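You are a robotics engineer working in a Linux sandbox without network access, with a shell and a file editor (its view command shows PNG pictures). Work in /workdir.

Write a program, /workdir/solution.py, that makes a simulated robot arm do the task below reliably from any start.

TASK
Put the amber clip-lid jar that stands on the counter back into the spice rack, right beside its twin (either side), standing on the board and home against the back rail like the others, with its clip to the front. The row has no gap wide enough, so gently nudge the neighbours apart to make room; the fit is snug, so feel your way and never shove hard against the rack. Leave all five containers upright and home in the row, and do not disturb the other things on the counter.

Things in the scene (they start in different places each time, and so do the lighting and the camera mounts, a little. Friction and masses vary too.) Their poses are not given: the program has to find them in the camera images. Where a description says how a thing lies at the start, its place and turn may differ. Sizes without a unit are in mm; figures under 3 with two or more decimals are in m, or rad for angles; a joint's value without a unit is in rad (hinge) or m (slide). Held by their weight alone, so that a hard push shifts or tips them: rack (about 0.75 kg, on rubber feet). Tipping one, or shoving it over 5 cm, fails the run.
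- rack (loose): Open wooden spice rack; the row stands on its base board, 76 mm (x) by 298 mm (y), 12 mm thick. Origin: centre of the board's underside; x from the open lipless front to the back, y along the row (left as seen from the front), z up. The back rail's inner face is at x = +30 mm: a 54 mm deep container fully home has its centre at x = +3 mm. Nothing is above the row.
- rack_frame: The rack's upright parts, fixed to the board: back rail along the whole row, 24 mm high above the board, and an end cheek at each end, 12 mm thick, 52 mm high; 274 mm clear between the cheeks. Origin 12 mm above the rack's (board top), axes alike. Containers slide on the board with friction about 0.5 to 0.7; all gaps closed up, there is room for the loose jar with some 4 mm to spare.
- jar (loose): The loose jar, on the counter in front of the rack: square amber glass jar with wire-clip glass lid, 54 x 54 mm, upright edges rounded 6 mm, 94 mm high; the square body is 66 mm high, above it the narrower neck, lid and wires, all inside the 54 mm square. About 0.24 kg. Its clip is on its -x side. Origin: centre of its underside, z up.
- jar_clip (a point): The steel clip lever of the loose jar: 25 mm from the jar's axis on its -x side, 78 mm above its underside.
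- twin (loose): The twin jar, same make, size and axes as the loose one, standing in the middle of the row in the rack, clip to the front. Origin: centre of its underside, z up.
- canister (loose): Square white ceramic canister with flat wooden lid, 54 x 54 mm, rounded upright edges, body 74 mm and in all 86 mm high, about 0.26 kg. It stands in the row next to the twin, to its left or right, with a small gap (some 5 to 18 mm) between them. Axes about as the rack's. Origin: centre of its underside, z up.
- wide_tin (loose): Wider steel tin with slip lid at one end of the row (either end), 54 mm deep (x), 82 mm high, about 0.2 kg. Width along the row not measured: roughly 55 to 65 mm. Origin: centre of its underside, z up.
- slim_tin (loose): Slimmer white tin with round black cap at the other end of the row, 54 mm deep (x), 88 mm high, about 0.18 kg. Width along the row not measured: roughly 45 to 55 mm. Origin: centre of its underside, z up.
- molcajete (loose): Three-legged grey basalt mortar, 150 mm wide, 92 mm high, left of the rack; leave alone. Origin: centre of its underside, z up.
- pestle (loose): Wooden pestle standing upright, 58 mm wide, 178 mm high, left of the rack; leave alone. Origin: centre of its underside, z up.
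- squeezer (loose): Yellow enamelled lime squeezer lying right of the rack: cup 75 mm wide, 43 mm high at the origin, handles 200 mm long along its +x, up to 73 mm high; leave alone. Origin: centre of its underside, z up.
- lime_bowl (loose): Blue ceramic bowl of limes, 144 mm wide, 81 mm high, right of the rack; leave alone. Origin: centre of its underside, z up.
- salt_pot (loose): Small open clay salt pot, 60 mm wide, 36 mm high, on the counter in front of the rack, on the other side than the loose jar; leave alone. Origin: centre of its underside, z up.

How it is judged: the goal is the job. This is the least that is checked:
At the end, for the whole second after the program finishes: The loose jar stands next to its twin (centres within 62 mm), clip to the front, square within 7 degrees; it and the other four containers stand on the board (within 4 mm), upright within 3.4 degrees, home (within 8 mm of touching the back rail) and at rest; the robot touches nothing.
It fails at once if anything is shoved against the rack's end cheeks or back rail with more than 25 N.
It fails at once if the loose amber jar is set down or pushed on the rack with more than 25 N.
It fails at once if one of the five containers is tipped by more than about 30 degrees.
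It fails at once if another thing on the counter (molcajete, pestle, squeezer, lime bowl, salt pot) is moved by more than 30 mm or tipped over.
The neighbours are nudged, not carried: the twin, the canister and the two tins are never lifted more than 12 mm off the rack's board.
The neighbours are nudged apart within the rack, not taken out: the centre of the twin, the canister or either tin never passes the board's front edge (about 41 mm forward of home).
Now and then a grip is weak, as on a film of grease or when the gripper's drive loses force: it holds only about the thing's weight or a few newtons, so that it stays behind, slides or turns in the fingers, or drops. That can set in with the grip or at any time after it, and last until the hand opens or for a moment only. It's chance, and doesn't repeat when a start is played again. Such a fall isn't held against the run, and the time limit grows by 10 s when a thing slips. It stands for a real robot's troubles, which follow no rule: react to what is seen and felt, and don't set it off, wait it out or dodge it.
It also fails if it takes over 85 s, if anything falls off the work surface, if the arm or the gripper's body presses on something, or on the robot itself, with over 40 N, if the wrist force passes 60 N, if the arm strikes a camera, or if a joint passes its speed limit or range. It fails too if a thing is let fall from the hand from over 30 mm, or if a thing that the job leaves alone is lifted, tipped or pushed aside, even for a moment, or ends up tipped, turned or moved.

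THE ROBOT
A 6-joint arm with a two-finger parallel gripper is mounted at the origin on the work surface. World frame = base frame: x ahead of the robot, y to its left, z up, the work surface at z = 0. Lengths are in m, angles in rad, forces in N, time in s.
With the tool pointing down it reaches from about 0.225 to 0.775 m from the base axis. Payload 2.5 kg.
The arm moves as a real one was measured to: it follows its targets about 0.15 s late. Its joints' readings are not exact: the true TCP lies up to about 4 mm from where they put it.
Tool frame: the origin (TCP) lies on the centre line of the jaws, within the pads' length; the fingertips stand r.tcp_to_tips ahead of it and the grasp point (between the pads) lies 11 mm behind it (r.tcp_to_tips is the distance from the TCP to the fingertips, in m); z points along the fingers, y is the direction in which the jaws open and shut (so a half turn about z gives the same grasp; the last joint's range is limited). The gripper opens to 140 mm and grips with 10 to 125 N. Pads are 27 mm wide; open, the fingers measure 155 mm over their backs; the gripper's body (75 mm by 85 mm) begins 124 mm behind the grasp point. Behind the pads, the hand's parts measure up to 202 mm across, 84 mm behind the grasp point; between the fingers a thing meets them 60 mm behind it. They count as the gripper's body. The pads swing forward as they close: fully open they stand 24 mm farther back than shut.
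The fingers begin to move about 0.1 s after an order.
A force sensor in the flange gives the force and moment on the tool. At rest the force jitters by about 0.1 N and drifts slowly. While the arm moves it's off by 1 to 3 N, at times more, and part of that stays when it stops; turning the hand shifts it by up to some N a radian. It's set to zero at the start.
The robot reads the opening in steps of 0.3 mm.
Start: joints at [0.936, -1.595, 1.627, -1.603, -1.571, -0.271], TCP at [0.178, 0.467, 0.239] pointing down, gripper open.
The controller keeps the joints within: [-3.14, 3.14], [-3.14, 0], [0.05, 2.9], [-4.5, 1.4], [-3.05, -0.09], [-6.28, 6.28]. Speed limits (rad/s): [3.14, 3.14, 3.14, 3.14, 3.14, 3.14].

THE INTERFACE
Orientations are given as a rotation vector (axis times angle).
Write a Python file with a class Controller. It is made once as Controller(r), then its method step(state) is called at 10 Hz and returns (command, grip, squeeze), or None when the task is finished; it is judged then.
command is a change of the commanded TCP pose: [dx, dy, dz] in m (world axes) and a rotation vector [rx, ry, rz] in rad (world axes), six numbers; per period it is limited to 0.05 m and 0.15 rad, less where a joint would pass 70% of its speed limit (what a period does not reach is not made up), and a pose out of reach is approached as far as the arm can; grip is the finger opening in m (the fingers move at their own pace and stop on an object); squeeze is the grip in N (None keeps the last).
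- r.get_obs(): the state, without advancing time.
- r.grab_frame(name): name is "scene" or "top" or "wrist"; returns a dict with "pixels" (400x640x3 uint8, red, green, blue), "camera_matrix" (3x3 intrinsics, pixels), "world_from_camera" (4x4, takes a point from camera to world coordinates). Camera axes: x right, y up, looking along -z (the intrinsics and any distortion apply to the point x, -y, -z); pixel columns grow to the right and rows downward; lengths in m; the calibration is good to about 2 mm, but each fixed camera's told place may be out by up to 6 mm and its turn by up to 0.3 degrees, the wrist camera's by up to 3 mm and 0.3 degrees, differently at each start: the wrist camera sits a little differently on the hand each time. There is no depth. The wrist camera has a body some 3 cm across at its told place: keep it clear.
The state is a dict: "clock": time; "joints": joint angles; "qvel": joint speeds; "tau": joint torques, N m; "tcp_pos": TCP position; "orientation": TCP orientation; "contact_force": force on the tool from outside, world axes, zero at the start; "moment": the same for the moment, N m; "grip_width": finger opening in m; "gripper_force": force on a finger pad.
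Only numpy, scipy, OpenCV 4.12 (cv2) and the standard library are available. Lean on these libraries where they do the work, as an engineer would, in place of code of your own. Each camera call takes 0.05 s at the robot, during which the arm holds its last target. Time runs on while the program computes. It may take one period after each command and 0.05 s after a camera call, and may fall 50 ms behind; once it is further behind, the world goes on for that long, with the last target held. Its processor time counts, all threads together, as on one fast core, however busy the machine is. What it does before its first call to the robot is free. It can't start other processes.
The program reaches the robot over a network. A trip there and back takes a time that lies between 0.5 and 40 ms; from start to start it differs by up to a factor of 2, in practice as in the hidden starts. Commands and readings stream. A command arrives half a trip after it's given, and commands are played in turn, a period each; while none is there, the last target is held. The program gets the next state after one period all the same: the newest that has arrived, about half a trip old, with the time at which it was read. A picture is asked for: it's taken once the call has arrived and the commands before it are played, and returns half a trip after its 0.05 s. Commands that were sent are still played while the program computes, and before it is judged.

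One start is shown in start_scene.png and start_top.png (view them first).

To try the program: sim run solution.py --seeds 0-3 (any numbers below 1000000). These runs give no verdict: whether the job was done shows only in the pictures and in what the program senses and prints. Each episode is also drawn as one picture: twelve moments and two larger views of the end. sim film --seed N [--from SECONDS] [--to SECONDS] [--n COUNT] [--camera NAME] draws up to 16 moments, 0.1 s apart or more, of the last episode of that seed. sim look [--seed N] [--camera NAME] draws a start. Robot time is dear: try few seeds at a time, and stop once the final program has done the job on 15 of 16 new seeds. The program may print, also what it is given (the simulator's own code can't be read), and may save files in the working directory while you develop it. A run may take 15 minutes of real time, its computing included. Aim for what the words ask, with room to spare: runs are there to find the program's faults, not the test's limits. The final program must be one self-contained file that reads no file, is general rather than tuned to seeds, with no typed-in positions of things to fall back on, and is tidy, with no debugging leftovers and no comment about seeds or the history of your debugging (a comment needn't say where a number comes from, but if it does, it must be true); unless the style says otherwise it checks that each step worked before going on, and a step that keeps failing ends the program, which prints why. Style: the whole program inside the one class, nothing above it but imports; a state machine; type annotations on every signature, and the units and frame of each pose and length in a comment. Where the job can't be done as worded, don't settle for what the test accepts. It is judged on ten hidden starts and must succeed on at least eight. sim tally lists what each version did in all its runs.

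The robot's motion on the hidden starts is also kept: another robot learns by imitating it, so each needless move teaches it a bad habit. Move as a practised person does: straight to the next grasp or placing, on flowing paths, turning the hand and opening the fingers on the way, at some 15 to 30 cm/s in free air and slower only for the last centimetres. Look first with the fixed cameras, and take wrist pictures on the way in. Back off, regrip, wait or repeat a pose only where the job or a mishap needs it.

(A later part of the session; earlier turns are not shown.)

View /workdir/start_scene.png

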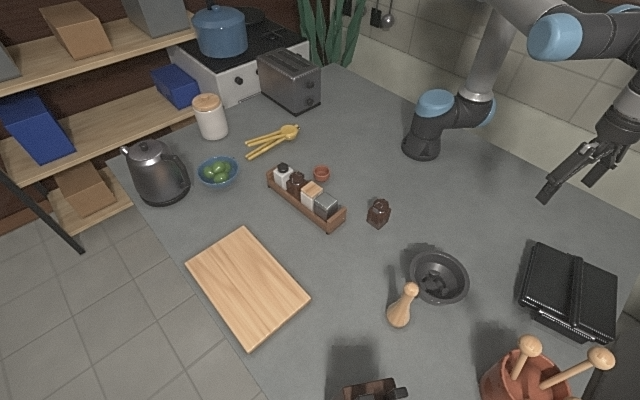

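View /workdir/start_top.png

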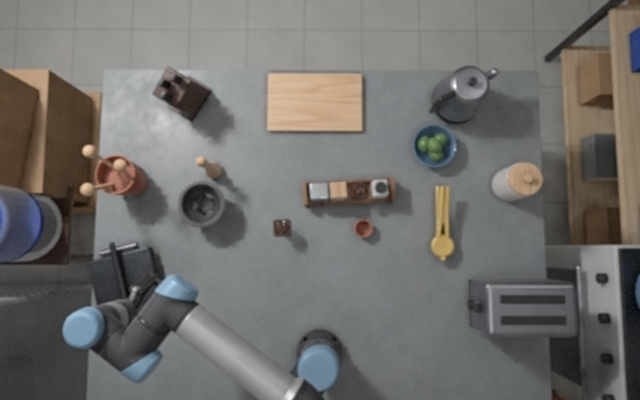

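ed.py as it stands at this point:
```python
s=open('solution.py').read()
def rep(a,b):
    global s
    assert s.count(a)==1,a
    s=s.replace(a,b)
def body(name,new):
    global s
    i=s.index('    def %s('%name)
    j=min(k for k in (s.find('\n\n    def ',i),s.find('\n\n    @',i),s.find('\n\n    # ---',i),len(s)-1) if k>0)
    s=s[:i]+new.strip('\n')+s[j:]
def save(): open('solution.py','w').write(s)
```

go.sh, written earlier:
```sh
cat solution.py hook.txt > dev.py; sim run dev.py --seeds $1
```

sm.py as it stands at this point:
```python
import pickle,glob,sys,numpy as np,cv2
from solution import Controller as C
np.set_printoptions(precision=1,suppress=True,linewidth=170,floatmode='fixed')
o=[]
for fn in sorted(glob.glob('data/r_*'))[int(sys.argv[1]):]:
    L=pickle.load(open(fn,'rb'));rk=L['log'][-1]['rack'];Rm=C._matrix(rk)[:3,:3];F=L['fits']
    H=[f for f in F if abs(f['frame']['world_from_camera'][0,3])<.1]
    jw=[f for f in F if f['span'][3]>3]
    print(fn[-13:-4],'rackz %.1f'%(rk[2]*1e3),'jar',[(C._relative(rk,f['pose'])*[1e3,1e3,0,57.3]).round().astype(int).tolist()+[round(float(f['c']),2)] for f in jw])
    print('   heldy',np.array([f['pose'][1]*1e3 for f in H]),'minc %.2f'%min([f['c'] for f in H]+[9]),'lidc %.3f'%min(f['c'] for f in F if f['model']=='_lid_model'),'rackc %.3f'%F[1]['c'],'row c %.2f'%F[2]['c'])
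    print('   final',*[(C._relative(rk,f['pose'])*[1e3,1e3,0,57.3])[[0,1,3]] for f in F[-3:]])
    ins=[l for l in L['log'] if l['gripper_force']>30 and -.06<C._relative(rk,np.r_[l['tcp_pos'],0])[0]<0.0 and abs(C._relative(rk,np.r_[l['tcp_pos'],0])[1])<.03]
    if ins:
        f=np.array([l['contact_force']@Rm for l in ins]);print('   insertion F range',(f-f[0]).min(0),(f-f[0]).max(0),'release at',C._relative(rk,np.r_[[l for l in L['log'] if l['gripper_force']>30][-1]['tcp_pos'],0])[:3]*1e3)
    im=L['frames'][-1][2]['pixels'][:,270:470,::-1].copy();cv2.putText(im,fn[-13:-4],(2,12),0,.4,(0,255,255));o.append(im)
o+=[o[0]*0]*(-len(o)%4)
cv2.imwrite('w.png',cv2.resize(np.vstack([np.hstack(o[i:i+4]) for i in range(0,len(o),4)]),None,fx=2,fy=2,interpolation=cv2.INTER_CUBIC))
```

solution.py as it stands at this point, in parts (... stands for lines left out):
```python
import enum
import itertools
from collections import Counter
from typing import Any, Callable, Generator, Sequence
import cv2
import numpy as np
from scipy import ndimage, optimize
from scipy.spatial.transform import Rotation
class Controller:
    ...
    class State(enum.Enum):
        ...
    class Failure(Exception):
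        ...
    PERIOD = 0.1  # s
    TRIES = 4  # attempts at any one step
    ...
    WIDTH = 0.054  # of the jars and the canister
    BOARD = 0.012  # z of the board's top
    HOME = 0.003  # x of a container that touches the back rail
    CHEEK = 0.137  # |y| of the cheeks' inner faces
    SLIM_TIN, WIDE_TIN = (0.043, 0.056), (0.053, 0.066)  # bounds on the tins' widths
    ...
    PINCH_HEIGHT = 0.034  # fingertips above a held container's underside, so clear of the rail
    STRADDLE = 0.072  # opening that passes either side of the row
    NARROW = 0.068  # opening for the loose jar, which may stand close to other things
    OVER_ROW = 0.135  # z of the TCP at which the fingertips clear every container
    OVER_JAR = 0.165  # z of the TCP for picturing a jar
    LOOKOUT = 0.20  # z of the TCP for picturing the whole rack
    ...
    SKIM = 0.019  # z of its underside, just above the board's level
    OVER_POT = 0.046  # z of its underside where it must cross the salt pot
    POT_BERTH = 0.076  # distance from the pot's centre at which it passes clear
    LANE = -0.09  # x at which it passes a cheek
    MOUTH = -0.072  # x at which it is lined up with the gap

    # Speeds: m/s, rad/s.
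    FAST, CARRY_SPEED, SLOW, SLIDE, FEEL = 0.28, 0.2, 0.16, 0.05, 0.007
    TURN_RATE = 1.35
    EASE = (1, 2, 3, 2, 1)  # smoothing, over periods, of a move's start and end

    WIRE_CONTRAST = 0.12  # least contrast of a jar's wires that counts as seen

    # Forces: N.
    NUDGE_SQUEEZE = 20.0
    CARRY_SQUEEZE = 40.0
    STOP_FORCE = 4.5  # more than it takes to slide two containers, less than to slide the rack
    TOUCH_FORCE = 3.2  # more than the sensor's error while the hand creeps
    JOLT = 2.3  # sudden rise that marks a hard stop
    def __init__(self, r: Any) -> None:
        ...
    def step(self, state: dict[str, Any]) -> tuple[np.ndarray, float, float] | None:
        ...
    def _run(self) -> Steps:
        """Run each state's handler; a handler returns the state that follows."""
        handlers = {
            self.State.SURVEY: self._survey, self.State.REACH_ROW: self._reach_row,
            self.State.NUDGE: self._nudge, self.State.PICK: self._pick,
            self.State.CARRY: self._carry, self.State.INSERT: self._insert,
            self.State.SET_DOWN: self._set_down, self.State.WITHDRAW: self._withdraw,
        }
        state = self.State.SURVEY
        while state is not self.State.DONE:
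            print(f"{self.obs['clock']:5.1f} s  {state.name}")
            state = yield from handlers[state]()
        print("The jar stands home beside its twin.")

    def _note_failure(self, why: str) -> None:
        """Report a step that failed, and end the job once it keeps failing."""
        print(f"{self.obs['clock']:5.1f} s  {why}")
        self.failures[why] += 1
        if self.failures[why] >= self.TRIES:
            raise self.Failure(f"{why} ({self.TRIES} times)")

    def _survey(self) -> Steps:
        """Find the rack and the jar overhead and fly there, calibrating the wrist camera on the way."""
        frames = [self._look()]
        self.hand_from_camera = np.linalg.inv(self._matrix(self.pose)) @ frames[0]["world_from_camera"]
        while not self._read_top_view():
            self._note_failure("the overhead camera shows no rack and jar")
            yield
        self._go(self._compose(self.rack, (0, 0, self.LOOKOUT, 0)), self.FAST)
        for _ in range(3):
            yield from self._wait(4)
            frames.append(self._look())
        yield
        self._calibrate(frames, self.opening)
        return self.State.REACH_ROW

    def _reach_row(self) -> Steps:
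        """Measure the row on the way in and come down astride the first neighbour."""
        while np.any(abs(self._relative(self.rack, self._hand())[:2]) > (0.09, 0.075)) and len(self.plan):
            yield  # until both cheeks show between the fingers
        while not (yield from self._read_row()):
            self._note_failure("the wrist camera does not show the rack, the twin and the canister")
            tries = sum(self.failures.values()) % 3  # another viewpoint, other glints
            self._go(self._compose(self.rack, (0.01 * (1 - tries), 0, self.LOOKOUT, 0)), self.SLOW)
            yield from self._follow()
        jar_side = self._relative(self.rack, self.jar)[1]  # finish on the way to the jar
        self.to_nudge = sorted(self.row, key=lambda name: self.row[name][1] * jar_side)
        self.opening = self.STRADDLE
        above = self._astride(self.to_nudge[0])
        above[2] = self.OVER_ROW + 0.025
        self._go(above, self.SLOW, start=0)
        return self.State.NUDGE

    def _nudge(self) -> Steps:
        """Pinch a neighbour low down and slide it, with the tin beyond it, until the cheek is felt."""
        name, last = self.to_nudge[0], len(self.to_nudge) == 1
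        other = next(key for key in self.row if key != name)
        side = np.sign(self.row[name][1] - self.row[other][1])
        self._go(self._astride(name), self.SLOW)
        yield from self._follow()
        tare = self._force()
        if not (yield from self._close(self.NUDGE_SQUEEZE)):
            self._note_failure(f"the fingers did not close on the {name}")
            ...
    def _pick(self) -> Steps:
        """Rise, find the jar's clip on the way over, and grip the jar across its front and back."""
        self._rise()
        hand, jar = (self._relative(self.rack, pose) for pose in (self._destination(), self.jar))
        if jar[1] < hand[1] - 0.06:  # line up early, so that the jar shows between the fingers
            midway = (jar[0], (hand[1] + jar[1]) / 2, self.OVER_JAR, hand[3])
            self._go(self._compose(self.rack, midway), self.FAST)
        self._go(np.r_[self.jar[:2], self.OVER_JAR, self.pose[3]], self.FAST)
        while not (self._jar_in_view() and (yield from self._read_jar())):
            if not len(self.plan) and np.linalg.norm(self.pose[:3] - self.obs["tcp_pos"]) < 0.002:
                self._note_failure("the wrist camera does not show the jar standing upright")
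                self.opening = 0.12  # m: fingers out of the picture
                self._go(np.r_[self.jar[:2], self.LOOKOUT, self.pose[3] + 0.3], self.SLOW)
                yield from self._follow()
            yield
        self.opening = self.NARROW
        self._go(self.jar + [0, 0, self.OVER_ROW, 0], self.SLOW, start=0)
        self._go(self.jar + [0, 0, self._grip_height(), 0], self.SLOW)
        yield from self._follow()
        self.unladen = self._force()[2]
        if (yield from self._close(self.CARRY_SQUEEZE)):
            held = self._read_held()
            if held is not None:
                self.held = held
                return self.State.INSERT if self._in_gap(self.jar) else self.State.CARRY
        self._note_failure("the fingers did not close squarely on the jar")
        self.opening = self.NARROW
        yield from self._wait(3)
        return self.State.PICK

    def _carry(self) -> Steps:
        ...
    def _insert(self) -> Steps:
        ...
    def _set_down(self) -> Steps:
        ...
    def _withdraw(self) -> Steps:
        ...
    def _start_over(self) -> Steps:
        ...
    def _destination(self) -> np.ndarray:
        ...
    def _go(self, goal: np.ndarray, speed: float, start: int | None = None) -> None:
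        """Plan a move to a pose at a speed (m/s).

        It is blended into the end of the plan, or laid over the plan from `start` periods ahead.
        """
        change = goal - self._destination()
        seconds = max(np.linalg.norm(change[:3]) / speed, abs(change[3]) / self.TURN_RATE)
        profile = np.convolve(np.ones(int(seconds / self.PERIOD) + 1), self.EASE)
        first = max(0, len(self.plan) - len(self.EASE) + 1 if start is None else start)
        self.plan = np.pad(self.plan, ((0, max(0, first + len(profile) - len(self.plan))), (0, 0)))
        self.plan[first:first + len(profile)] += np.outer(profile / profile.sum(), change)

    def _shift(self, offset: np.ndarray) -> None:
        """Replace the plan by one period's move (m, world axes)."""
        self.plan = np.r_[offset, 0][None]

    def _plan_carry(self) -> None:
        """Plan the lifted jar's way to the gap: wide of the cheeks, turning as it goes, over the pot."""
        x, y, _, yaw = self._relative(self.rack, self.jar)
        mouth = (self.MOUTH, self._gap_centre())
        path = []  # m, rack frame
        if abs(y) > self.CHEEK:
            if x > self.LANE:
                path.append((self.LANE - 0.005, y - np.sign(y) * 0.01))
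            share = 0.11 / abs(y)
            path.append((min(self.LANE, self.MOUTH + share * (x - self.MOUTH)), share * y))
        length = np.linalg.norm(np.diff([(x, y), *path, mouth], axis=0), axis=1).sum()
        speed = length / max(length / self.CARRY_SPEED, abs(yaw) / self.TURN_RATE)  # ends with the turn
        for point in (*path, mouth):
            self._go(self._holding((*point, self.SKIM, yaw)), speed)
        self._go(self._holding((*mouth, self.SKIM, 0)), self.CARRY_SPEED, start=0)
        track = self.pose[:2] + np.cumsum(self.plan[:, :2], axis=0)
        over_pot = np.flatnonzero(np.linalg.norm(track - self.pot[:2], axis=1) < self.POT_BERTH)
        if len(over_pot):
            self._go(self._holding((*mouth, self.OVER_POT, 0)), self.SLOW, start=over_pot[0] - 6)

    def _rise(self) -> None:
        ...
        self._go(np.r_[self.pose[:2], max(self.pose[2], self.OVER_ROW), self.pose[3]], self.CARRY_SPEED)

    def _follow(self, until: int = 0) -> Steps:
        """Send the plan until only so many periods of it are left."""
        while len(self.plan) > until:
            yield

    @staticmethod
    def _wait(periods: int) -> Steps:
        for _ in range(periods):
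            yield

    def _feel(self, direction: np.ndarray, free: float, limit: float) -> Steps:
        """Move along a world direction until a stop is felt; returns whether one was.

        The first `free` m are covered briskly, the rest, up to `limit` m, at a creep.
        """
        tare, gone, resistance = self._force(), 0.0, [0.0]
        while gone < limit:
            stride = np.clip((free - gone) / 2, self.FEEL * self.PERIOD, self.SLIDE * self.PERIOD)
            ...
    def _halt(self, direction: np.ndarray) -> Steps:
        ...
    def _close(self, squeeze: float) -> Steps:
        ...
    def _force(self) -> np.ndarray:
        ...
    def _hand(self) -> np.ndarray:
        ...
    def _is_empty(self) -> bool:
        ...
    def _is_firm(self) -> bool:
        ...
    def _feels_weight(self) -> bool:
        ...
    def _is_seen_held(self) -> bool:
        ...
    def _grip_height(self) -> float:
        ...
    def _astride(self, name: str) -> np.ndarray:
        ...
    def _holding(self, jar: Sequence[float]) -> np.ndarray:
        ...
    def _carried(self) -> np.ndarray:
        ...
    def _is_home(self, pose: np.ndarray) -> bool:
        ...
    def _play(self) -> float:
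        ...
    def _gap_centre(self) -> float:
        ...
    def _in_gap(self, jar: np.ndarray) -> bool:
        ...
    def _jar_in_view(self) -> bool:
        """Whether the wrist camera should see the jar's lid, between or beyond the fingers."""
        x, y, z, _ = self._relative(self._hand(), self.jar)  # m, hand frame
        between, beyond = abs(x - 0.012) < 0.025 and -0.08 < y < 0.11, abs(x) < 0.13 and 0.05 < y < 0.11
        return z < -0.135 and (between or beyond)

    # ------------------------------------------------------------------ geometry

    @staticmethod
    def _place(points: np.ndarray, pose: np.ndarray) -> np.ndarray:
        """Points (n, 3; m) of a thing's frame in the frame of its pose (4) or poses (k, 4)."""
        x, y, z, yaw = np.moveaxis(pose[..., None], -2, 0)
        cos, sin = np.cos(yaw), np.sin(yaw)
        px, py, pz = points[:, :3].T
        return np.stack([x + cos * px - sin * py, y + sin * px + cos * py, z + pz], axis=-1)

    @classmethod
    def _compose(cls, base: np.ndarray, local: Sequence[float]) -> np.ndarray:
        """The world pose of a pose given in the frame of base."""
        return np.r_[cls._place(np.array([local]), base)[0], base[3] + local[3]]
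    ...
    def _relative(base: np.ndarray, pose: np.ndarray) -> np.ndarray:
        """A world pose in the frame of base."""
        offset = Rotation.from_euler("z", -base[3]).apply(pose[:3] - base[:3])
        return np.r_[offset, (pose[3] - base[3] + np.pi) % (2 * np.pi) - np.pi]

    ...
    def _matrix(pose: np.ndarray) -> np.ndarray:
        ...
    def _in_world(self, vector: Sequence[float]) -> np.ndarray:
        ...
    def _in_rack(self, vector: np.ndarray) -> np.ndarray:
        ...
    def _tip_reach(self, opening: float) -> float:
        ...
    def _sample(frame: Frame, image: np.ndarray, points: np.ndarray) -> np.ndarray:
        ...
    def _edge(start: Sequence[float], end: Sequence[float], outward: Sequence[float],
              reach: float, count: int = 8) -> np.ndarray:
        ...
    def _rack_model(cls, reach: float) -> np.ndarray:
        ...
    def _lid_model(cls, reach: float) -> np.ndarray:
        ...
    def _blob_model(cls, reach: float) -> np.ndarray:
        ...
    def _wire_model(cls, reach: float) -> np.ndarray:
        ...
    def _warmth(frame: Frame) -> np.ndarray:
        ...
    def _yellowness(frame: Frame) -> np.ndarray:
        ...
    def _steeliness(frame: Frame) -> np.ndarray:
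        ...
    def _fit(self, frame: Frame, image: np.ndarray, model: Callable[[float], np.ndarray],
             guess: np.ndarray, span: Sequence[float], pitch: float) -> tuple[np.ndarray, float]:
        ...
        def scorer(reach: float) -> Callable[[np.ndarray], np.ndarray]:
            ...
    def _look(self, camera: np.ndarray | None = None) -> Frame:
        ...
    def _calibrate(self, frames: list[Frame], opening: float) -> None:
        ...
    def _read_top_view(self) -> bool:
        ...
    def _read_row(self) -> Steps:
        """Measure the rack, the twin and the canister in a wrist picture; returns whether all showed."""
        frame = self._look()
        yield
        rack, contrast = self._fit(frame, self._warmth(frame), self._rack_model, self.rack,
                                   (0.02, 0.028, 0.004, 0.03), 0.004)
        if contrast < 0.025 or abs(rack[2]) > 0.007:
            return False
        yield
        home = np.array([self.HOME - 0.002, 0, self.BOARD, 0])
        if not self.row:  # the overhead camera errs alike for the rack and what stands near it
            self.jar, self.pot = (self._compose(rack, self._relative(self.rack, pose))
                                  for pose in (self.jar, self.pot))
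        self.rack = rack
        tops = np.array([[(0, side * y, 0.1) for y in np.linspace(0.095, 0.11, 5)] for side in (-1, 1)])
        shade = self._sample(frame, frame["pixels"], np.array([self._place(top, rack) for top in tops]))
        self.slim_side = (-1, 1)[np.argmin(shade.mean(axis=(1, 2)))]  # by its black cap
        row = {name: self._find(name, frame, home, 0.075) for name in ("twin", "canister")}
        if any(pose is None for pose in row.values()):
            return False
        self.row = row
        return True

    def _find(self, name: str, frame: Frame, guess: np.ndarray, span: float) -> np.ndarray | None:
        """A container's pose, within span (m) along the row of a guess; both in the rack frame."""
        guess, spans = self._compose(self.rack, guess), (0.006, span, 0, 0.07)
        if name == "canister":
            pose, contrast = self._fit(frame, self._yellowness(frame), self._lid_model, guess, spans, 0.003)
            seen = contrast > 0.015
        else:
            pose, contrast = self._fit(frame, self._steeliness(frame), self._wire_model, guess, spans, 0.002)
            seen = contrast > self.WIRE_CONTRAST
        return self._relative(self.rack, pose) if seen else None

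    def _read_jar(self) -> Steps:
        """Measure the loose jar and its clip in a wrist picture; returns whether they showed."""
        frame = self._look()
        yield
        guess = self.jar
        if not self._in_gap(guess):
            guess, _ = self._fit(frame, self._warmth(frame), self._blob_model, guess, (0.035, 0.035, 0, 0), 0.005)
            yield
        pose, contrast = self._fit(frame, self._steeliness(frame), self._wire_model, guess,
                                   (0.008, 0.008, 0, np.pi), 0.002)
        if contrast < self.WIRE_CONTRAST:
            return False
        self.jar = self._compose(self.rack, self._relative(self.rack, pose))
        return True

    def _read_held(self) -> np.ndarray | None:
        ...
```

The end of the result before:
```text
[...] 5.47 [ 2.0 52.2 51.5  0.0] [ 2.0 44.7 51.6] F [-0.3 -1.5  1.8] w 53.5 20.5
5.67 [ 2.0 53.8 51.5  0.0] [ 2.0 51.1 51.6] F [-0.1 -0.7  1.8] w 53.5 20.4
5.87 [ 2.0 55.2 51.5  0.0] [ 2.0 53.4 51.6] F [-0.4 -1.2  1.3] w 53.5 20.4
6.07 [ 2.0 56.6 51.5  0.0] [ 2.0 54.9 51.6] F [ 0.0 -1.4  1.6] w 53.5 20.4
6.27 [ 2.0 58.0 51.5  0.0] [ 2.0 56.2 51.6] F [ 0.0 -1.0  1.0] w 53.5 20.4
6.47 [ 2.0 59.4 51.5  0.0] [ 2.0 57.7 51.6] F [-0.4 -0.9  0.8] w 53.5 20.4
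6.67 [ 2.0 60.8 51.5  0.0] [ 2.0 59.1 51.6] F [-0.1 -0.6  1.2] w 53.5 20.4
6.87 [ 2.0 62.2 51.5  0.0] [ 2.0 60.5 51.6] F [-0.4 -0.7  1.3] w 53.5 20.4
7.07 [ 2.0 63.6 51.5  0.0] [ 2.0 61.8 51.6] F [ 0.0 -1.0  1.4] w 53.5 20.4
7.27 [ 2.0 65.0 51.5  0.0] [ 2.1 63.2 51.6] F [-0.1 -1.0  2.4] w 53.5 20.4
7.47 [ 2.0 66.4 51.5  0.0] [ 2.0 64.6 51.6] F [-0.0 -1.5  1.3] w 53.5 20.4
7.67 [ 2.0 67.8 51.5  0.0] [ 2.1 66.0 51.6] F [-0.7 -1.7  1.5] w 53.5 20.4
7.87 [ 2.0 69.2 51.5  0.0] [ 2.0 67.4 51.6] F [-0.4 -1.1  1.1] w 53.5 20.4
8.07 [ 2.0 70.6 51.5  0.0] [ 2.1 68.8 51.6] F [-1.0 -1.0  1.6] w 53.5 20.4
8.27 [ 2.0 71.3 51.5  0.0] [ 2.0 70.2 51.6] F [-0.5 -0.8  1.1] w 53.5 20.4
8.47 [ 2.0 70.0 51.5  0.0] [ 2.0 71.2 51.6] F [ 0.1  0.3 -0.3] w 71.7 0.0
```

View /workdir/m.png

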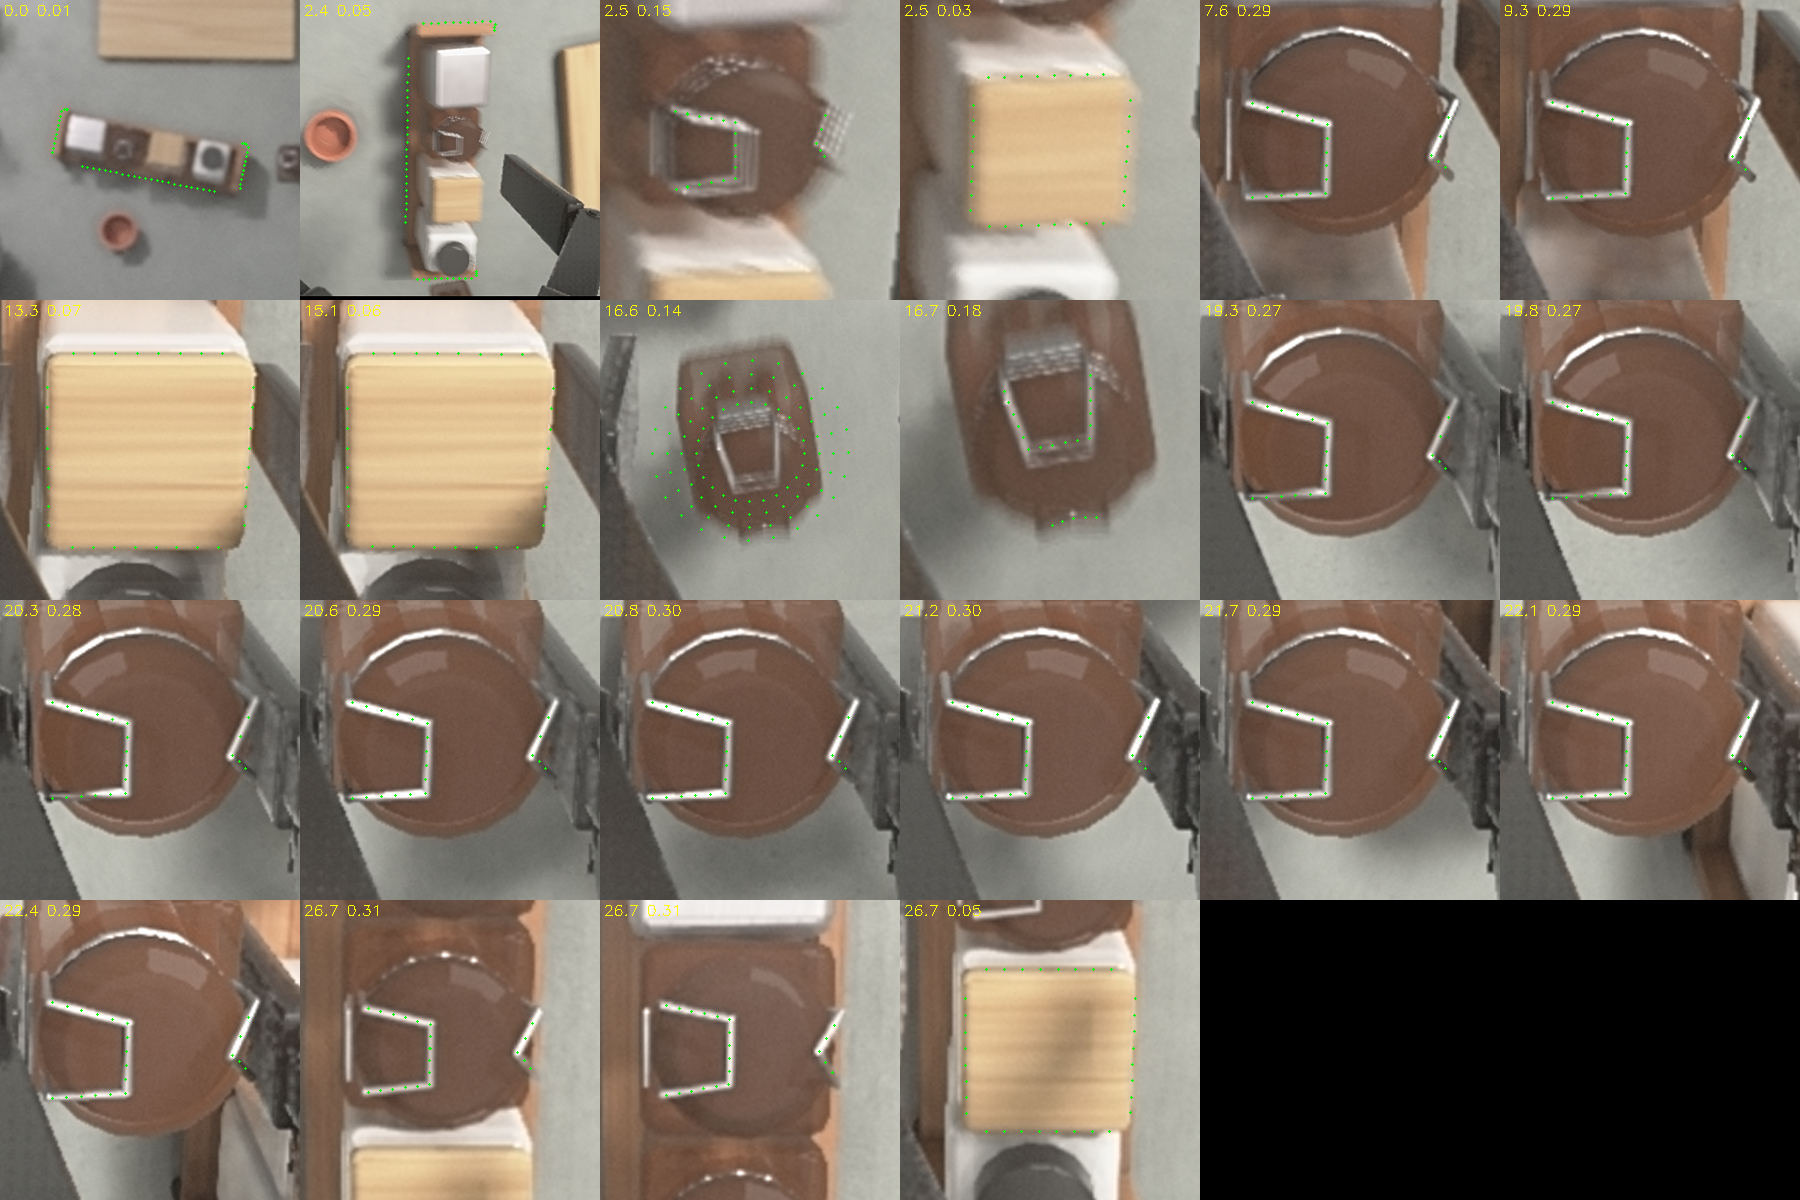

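```bash
cd /workdir; python3 - <<'E'
from ed import *
body('_note_failure','''
    def _note_failure(self, why: str) -> int:
        """Report a step that failed and return how often it has; end the job once it keeps failing."""
        print(f"{self.obs['clock']:5.1f} s  {why}")
        self.failures[why] += 1
        if self.failures[why] >= self.TRIES:
            raise self.Failure(f"{why} ({self.TRIES} times)")
        return self.failures[why]
''')
body('_reach_row','''
    def _reach_row(self) -> Steps:
        """Measure the row on the way in and come down astride the first neighbour."""
        while np.any(abs(self._relative(self.rack, self._hand())[:2]) > (0.09, 0.075)) and len(self.plan):
            yield  # until both cheeks show between the fingers
        while not (yield from self._read_row()):
            tries = self._note_failure("the wrist camera does not show the rack, the twin and the canister")
            self._go(self._compose(self.rack, (0.01 * (1 - tries), 0, self.LOOKOUT, 0)), self.SLOW)
            yield from self._follow()
        jar_side = self._relative(self.rack, self.jar)[1]  # finish on the way to the jar
        self.to_nudge = sorted(self.row, key=lambda name: self.row[name][1] * jar_side)
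        self.opening = self.STRADDLE
        yield from self._swoop(self._astride(self.to_nudge[0]), self.OVER_JAR)

        frame = self._look()  # less blurred than the first, now that the hand only sinks
        rack, contrast = self._fit(frame, self._warmth(frame), self._rack_model, self.rack,
                                   (0.004, 0, 0, 0.01), 0.002)
        if contrast > self.RACK_CONTRAST:
            self.rack = rack
            self._go(self._astride(self.to_nudge[0]), self.SLOW, start=0)
        return self.State.NUDGE
''')
rep('''        self._go(self.jar + [0, 0, self.OVER_ROW, 0], self.SLOW, start=0)
        self._go(self.jar + [0, 0, self._grip_height(), 0], self.SLOW)
        yield from self._follow()
''','''        grasp = np.array([0, 0, self._grip_height(), 0])  # the hand's pose, jar frame
        yield from self._swoop(self.jar + grasp, self.jar[2] + self.OVER_ROW)
        if not self._locate_clip(self._look(), self.jar, (0.006, 0.006, 0, 0.15)):
            self._note_failure("the jar does not show below the fingers")
            self.plan = self.plan[:0]
            return self.State.PICK
        self._go(self.jar + grasp, self.SLOW, start=0)
        yield from self._follow()
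''')
rep('''        change = goal - self._destination()
''','''        change = goal - self._destination()
        change[3] = self._wrap(change[3])
        if np.allclose(change, 0, atol=1e-5):
            return
''')
rep("(pose[3] - base[3] + np.pi) % (2 * np.pi) - np.pi]","cls._wrap(pose[3] - base[3])]")
rep('''    @staticmethod
    def _relative(base''','''    @staticmethod
    def _wrap(angle: float) -> float:
        """An angle (rad) brought within half a turn of zero."""
        return (angle + np.pi) % (2 * np.pi) - np.pi

    @classmethod
    def _relative(cls, base''')
rep('''        for point in (*path, mouth):
            self._go(self._holding((*point, self.SKIM, yaw)), speed)
''','''        for point in (*path, mouth):
            self._go(self._holding((*point, self.SKIM, yaw)), speed)
''')
rep('''    def _shift(''','''    def _swoop(self, goal: np.ndarray, height: float) -> Steps:
        """Curve down to a pose by way of a z (m) above it; returns when only the descent is left."""
        self._go(np.r_[goal[:2], height, goal[3]], self.SLOW, start=0)
        lining_up = len(self.plan)
        self._go(goal, self.SLOW)
        yield from self._wait(lining_up)

    def _shift(''')
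rep('''        pose, contrast = self._fit(frame, self._steeliness(frame), self._wire_model, guess,
                                   (0.008, 0.008, 0, np.pi), 0.002)
        if contrast < self.WIRE_CONTRAST:
            return False
        self.jar = self._compose(self.rack, self._relative(self.rack, pose))
        return True
''','''        return self._locate_clip(frame, guess, (0.008, 0.008, 0, np.pi))

    def _locate_clip(self, frame: Frame, guess: np.ndarray, span: Sequence[float]) -> bool:
        """Update the loose jar's pose from its wires, within +-span of a guess; returns whether they showed."""
        pose, contrast = self._fit(frame, self._steeliness(frame), self._wire_model, guess, span, 0.002)
        if contrast > self.WIRE_CONTRAST:
            self.jar = pose
        return contrast > self.WIRE_CONTRAST
''')
rep("    WIRE_CONTRAST = 0.12  # least contrast of a jar's wires that counts as seen","    # The least contrast with which a thing counts as seen.\n    RACK_CONTRAST, LID_CONTRAST, WIRE_CONTRAST = 0.025, 0.015, 0.12")
rep("contrast < 0.025 or","contrast < self.RACK_CONTRAST or")
rep("contrast > 0.015","contrast > self.LID_CONTRAST")
save()
E
sed -i "s/F\[2\]\['c'\])/F[2]['c'],'refine',[(C._relative(f['guess'],f['pose'])[[0,3]]*1e3,round(float(f['c']),2)) for f in F if f['span'][1]==0 or f['span'][3]==.15])/; s/,'rackc %.3f'/,'rackc %.3f'/" sm.py
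bash go.sh 100-103 2>&1 | grep -v "SURVEY\|REACH"; python3 sm.py -4
```

View /workdir/w.png

```text
seed 100: ran (24.03 s)
  peaks (forces smoothed over 0.04 s; joint_speed as a share of its limit): {'wrist_N': 8.74, 'joint_speed': 0.43}
  printed:
    data/r_1799219232239271848.pkl
      3.7 s  NUDGE
      6.9 s  NUDGE
      9.9 s  PICK
     15.1 s  CARRY
     18.2 s  INSERT
     21.5 s  WITHDRAW
    The jar stands home beside its twin.
    slim 1 mount [ 1.   2.1 -0.9] play 3.5 held [ -0.   -0.1 -39.5   0. ]
seed 101: ran (24.18 s)
  peaks (forces smoothed over 0.04 s; joint_speed as a share of its limit): {'wrist_N': 9.29, 'joint_speed': 0.43}
  printed:
    data/r_1799219232334771542.pkl
      3.4 s  NUDGE
      6.8 s  NUDGE
     10.3 s  PICK
     15.5 s  CARRY
     18.5 s  INSERT
     21.6 s  WITHDRAW
    The jar stands home beside its twin.
    slim -1 mount [ 0.7  1.7 -0.5] play 3.3 held [ -0.    0.4 -39.5   0. ]
seed 102: ran (23.88 s)
  peaks (forces smoothed over 0.04 s; joint_speed as a share of its limit): {'wrist_N': 10.9, 'joint_speed': 0.42}
  printed:
    data/r_1799219232239128528.pkl
      3.7 s  NUDGE
      7.6 s  NUDGE
     10.9 s  PICK
     15.6 s  CARRY
     18.1 s  INSERT
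     21.3 s  WITHDRAW
    The jar stands home beside its twin.
    slim 1 mount [ 1.1 -1.7  1.9] play 3.1 held [ -0.    0.4 -39.5   0. ]
seed 103: ran (25.24 s)
  peaks (forces smoothed over 0.04 s; joint_speed as a share of its limit): {'wrist_N': 12.29, 'joint_speed': 0.55}
  printed:
    data/r_1799219232895802129.pkl
      3.7 s  NUDGE
      7.8 s  NUDGE
     10.9 s  PICK
     16.2 s  CARRY
     19.3 s  INSERT
     22.7 s  WITHDRAW
    The jar stands home beside its twin.
    slim -1 mount [-0.6  1.4 -0.5] play 3.9 held [ -0.    0.  -39.5   0. ]
seed 100 drawn, picture: /workdir/pics/film_23_100.png
seed 101 drawn, picture: /workdir/pics/film_23_101.png
seed 102 drawn, picture: /workdir/pics/film_23_102.png
seed 103 drawn, picture: /workdir/pics/film_23_103.png
4 run
239128528 rackz 0.1 jar [[-109, -213, 0, -97, 0.24]]
   heldy [0.4 0.4 0.4 0.4 0.5 0.5 0.8] minc 0.21 lidc 0.047 rackc 0.074 row c 0.27 refine [(array([-0.7, -2.2]), 0.07), (array([-218.3,  -12.6]), 0.29)]
   final [3.0 7.1 0.9] [ 1.6 62.1  1.3] [  2.2 -48.7  -0.4]
   insertion F range [-0.5  0.0 -1.1] [0.6 1.9 0.7] release at [ 2.8  7.3 52.4]
239271848 rackz 0.4 jar [[-201, 112, 0, -123, 0.26]]
   heldy [-0.1 -0.1 -0.1  0.2  0.2  0.3  0.4  0.4  0.3  0.3  0.7  0.6] minc 0.17 lidc 0.040 rackc 0.039 row c 0.13 refine [(array([-2.8, -1.0]), 0.03), (array([ 14.5, -22.4]), 0.28)]
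   final [2.5 9.5 0.7] [ 1.2 64.6  0.2] [  1.4 -46.7  -0.4]
   insertion F range [-0.7 -0.5 -0.4] [0.7 0.7 1.7] release at [ 3.0 10.0 52.2]
334771542 rackz 0.5 jar [[-164, -58, 0, -131, 0.26]]
   heldy [0.4 0.3 0.3 0.4 0.4 0.6 0.3 0.7 0.8] minc 0.20 lidc 0.047 rackc 0.080 row c 0.27 refine [(array([-0.5, -0.9]), 0.08), (array([-98.2, -12.3]), 0.29)]
   final [ 2.3 -4.9  0.4] [ 1.2 50.1 -0.1] [  2.0 -61.2  -0.1]
   insertion F range [-1.3 -0.4 -0.7] [0.4 1.6 1.4] release at [ 2.4 -4.9 52.2]
895802129 rackz -2.1 jar [[-143, 355, 0, -133, 0.31]]
   heldy [ 0.0  0.0  0.0 -0.1  0.4  0.4  0.4  0.3] minc 0.16 lidc 0.047 rackc 0.055 row c 0.27 refine [(array([-1.0,  6.2]), 0.04), (array([212.2,   1.2]), 0.24)]
   final [ 3.8 -4.4  0.5] [  1.3 -61.3  -0.1] [ 1.8 51.5  0.7]
   insertion F range [-0.7 -0.3 -0.9] [0.9 1.1 0.9] release at [ 3.8 -4.4 52.2]
```

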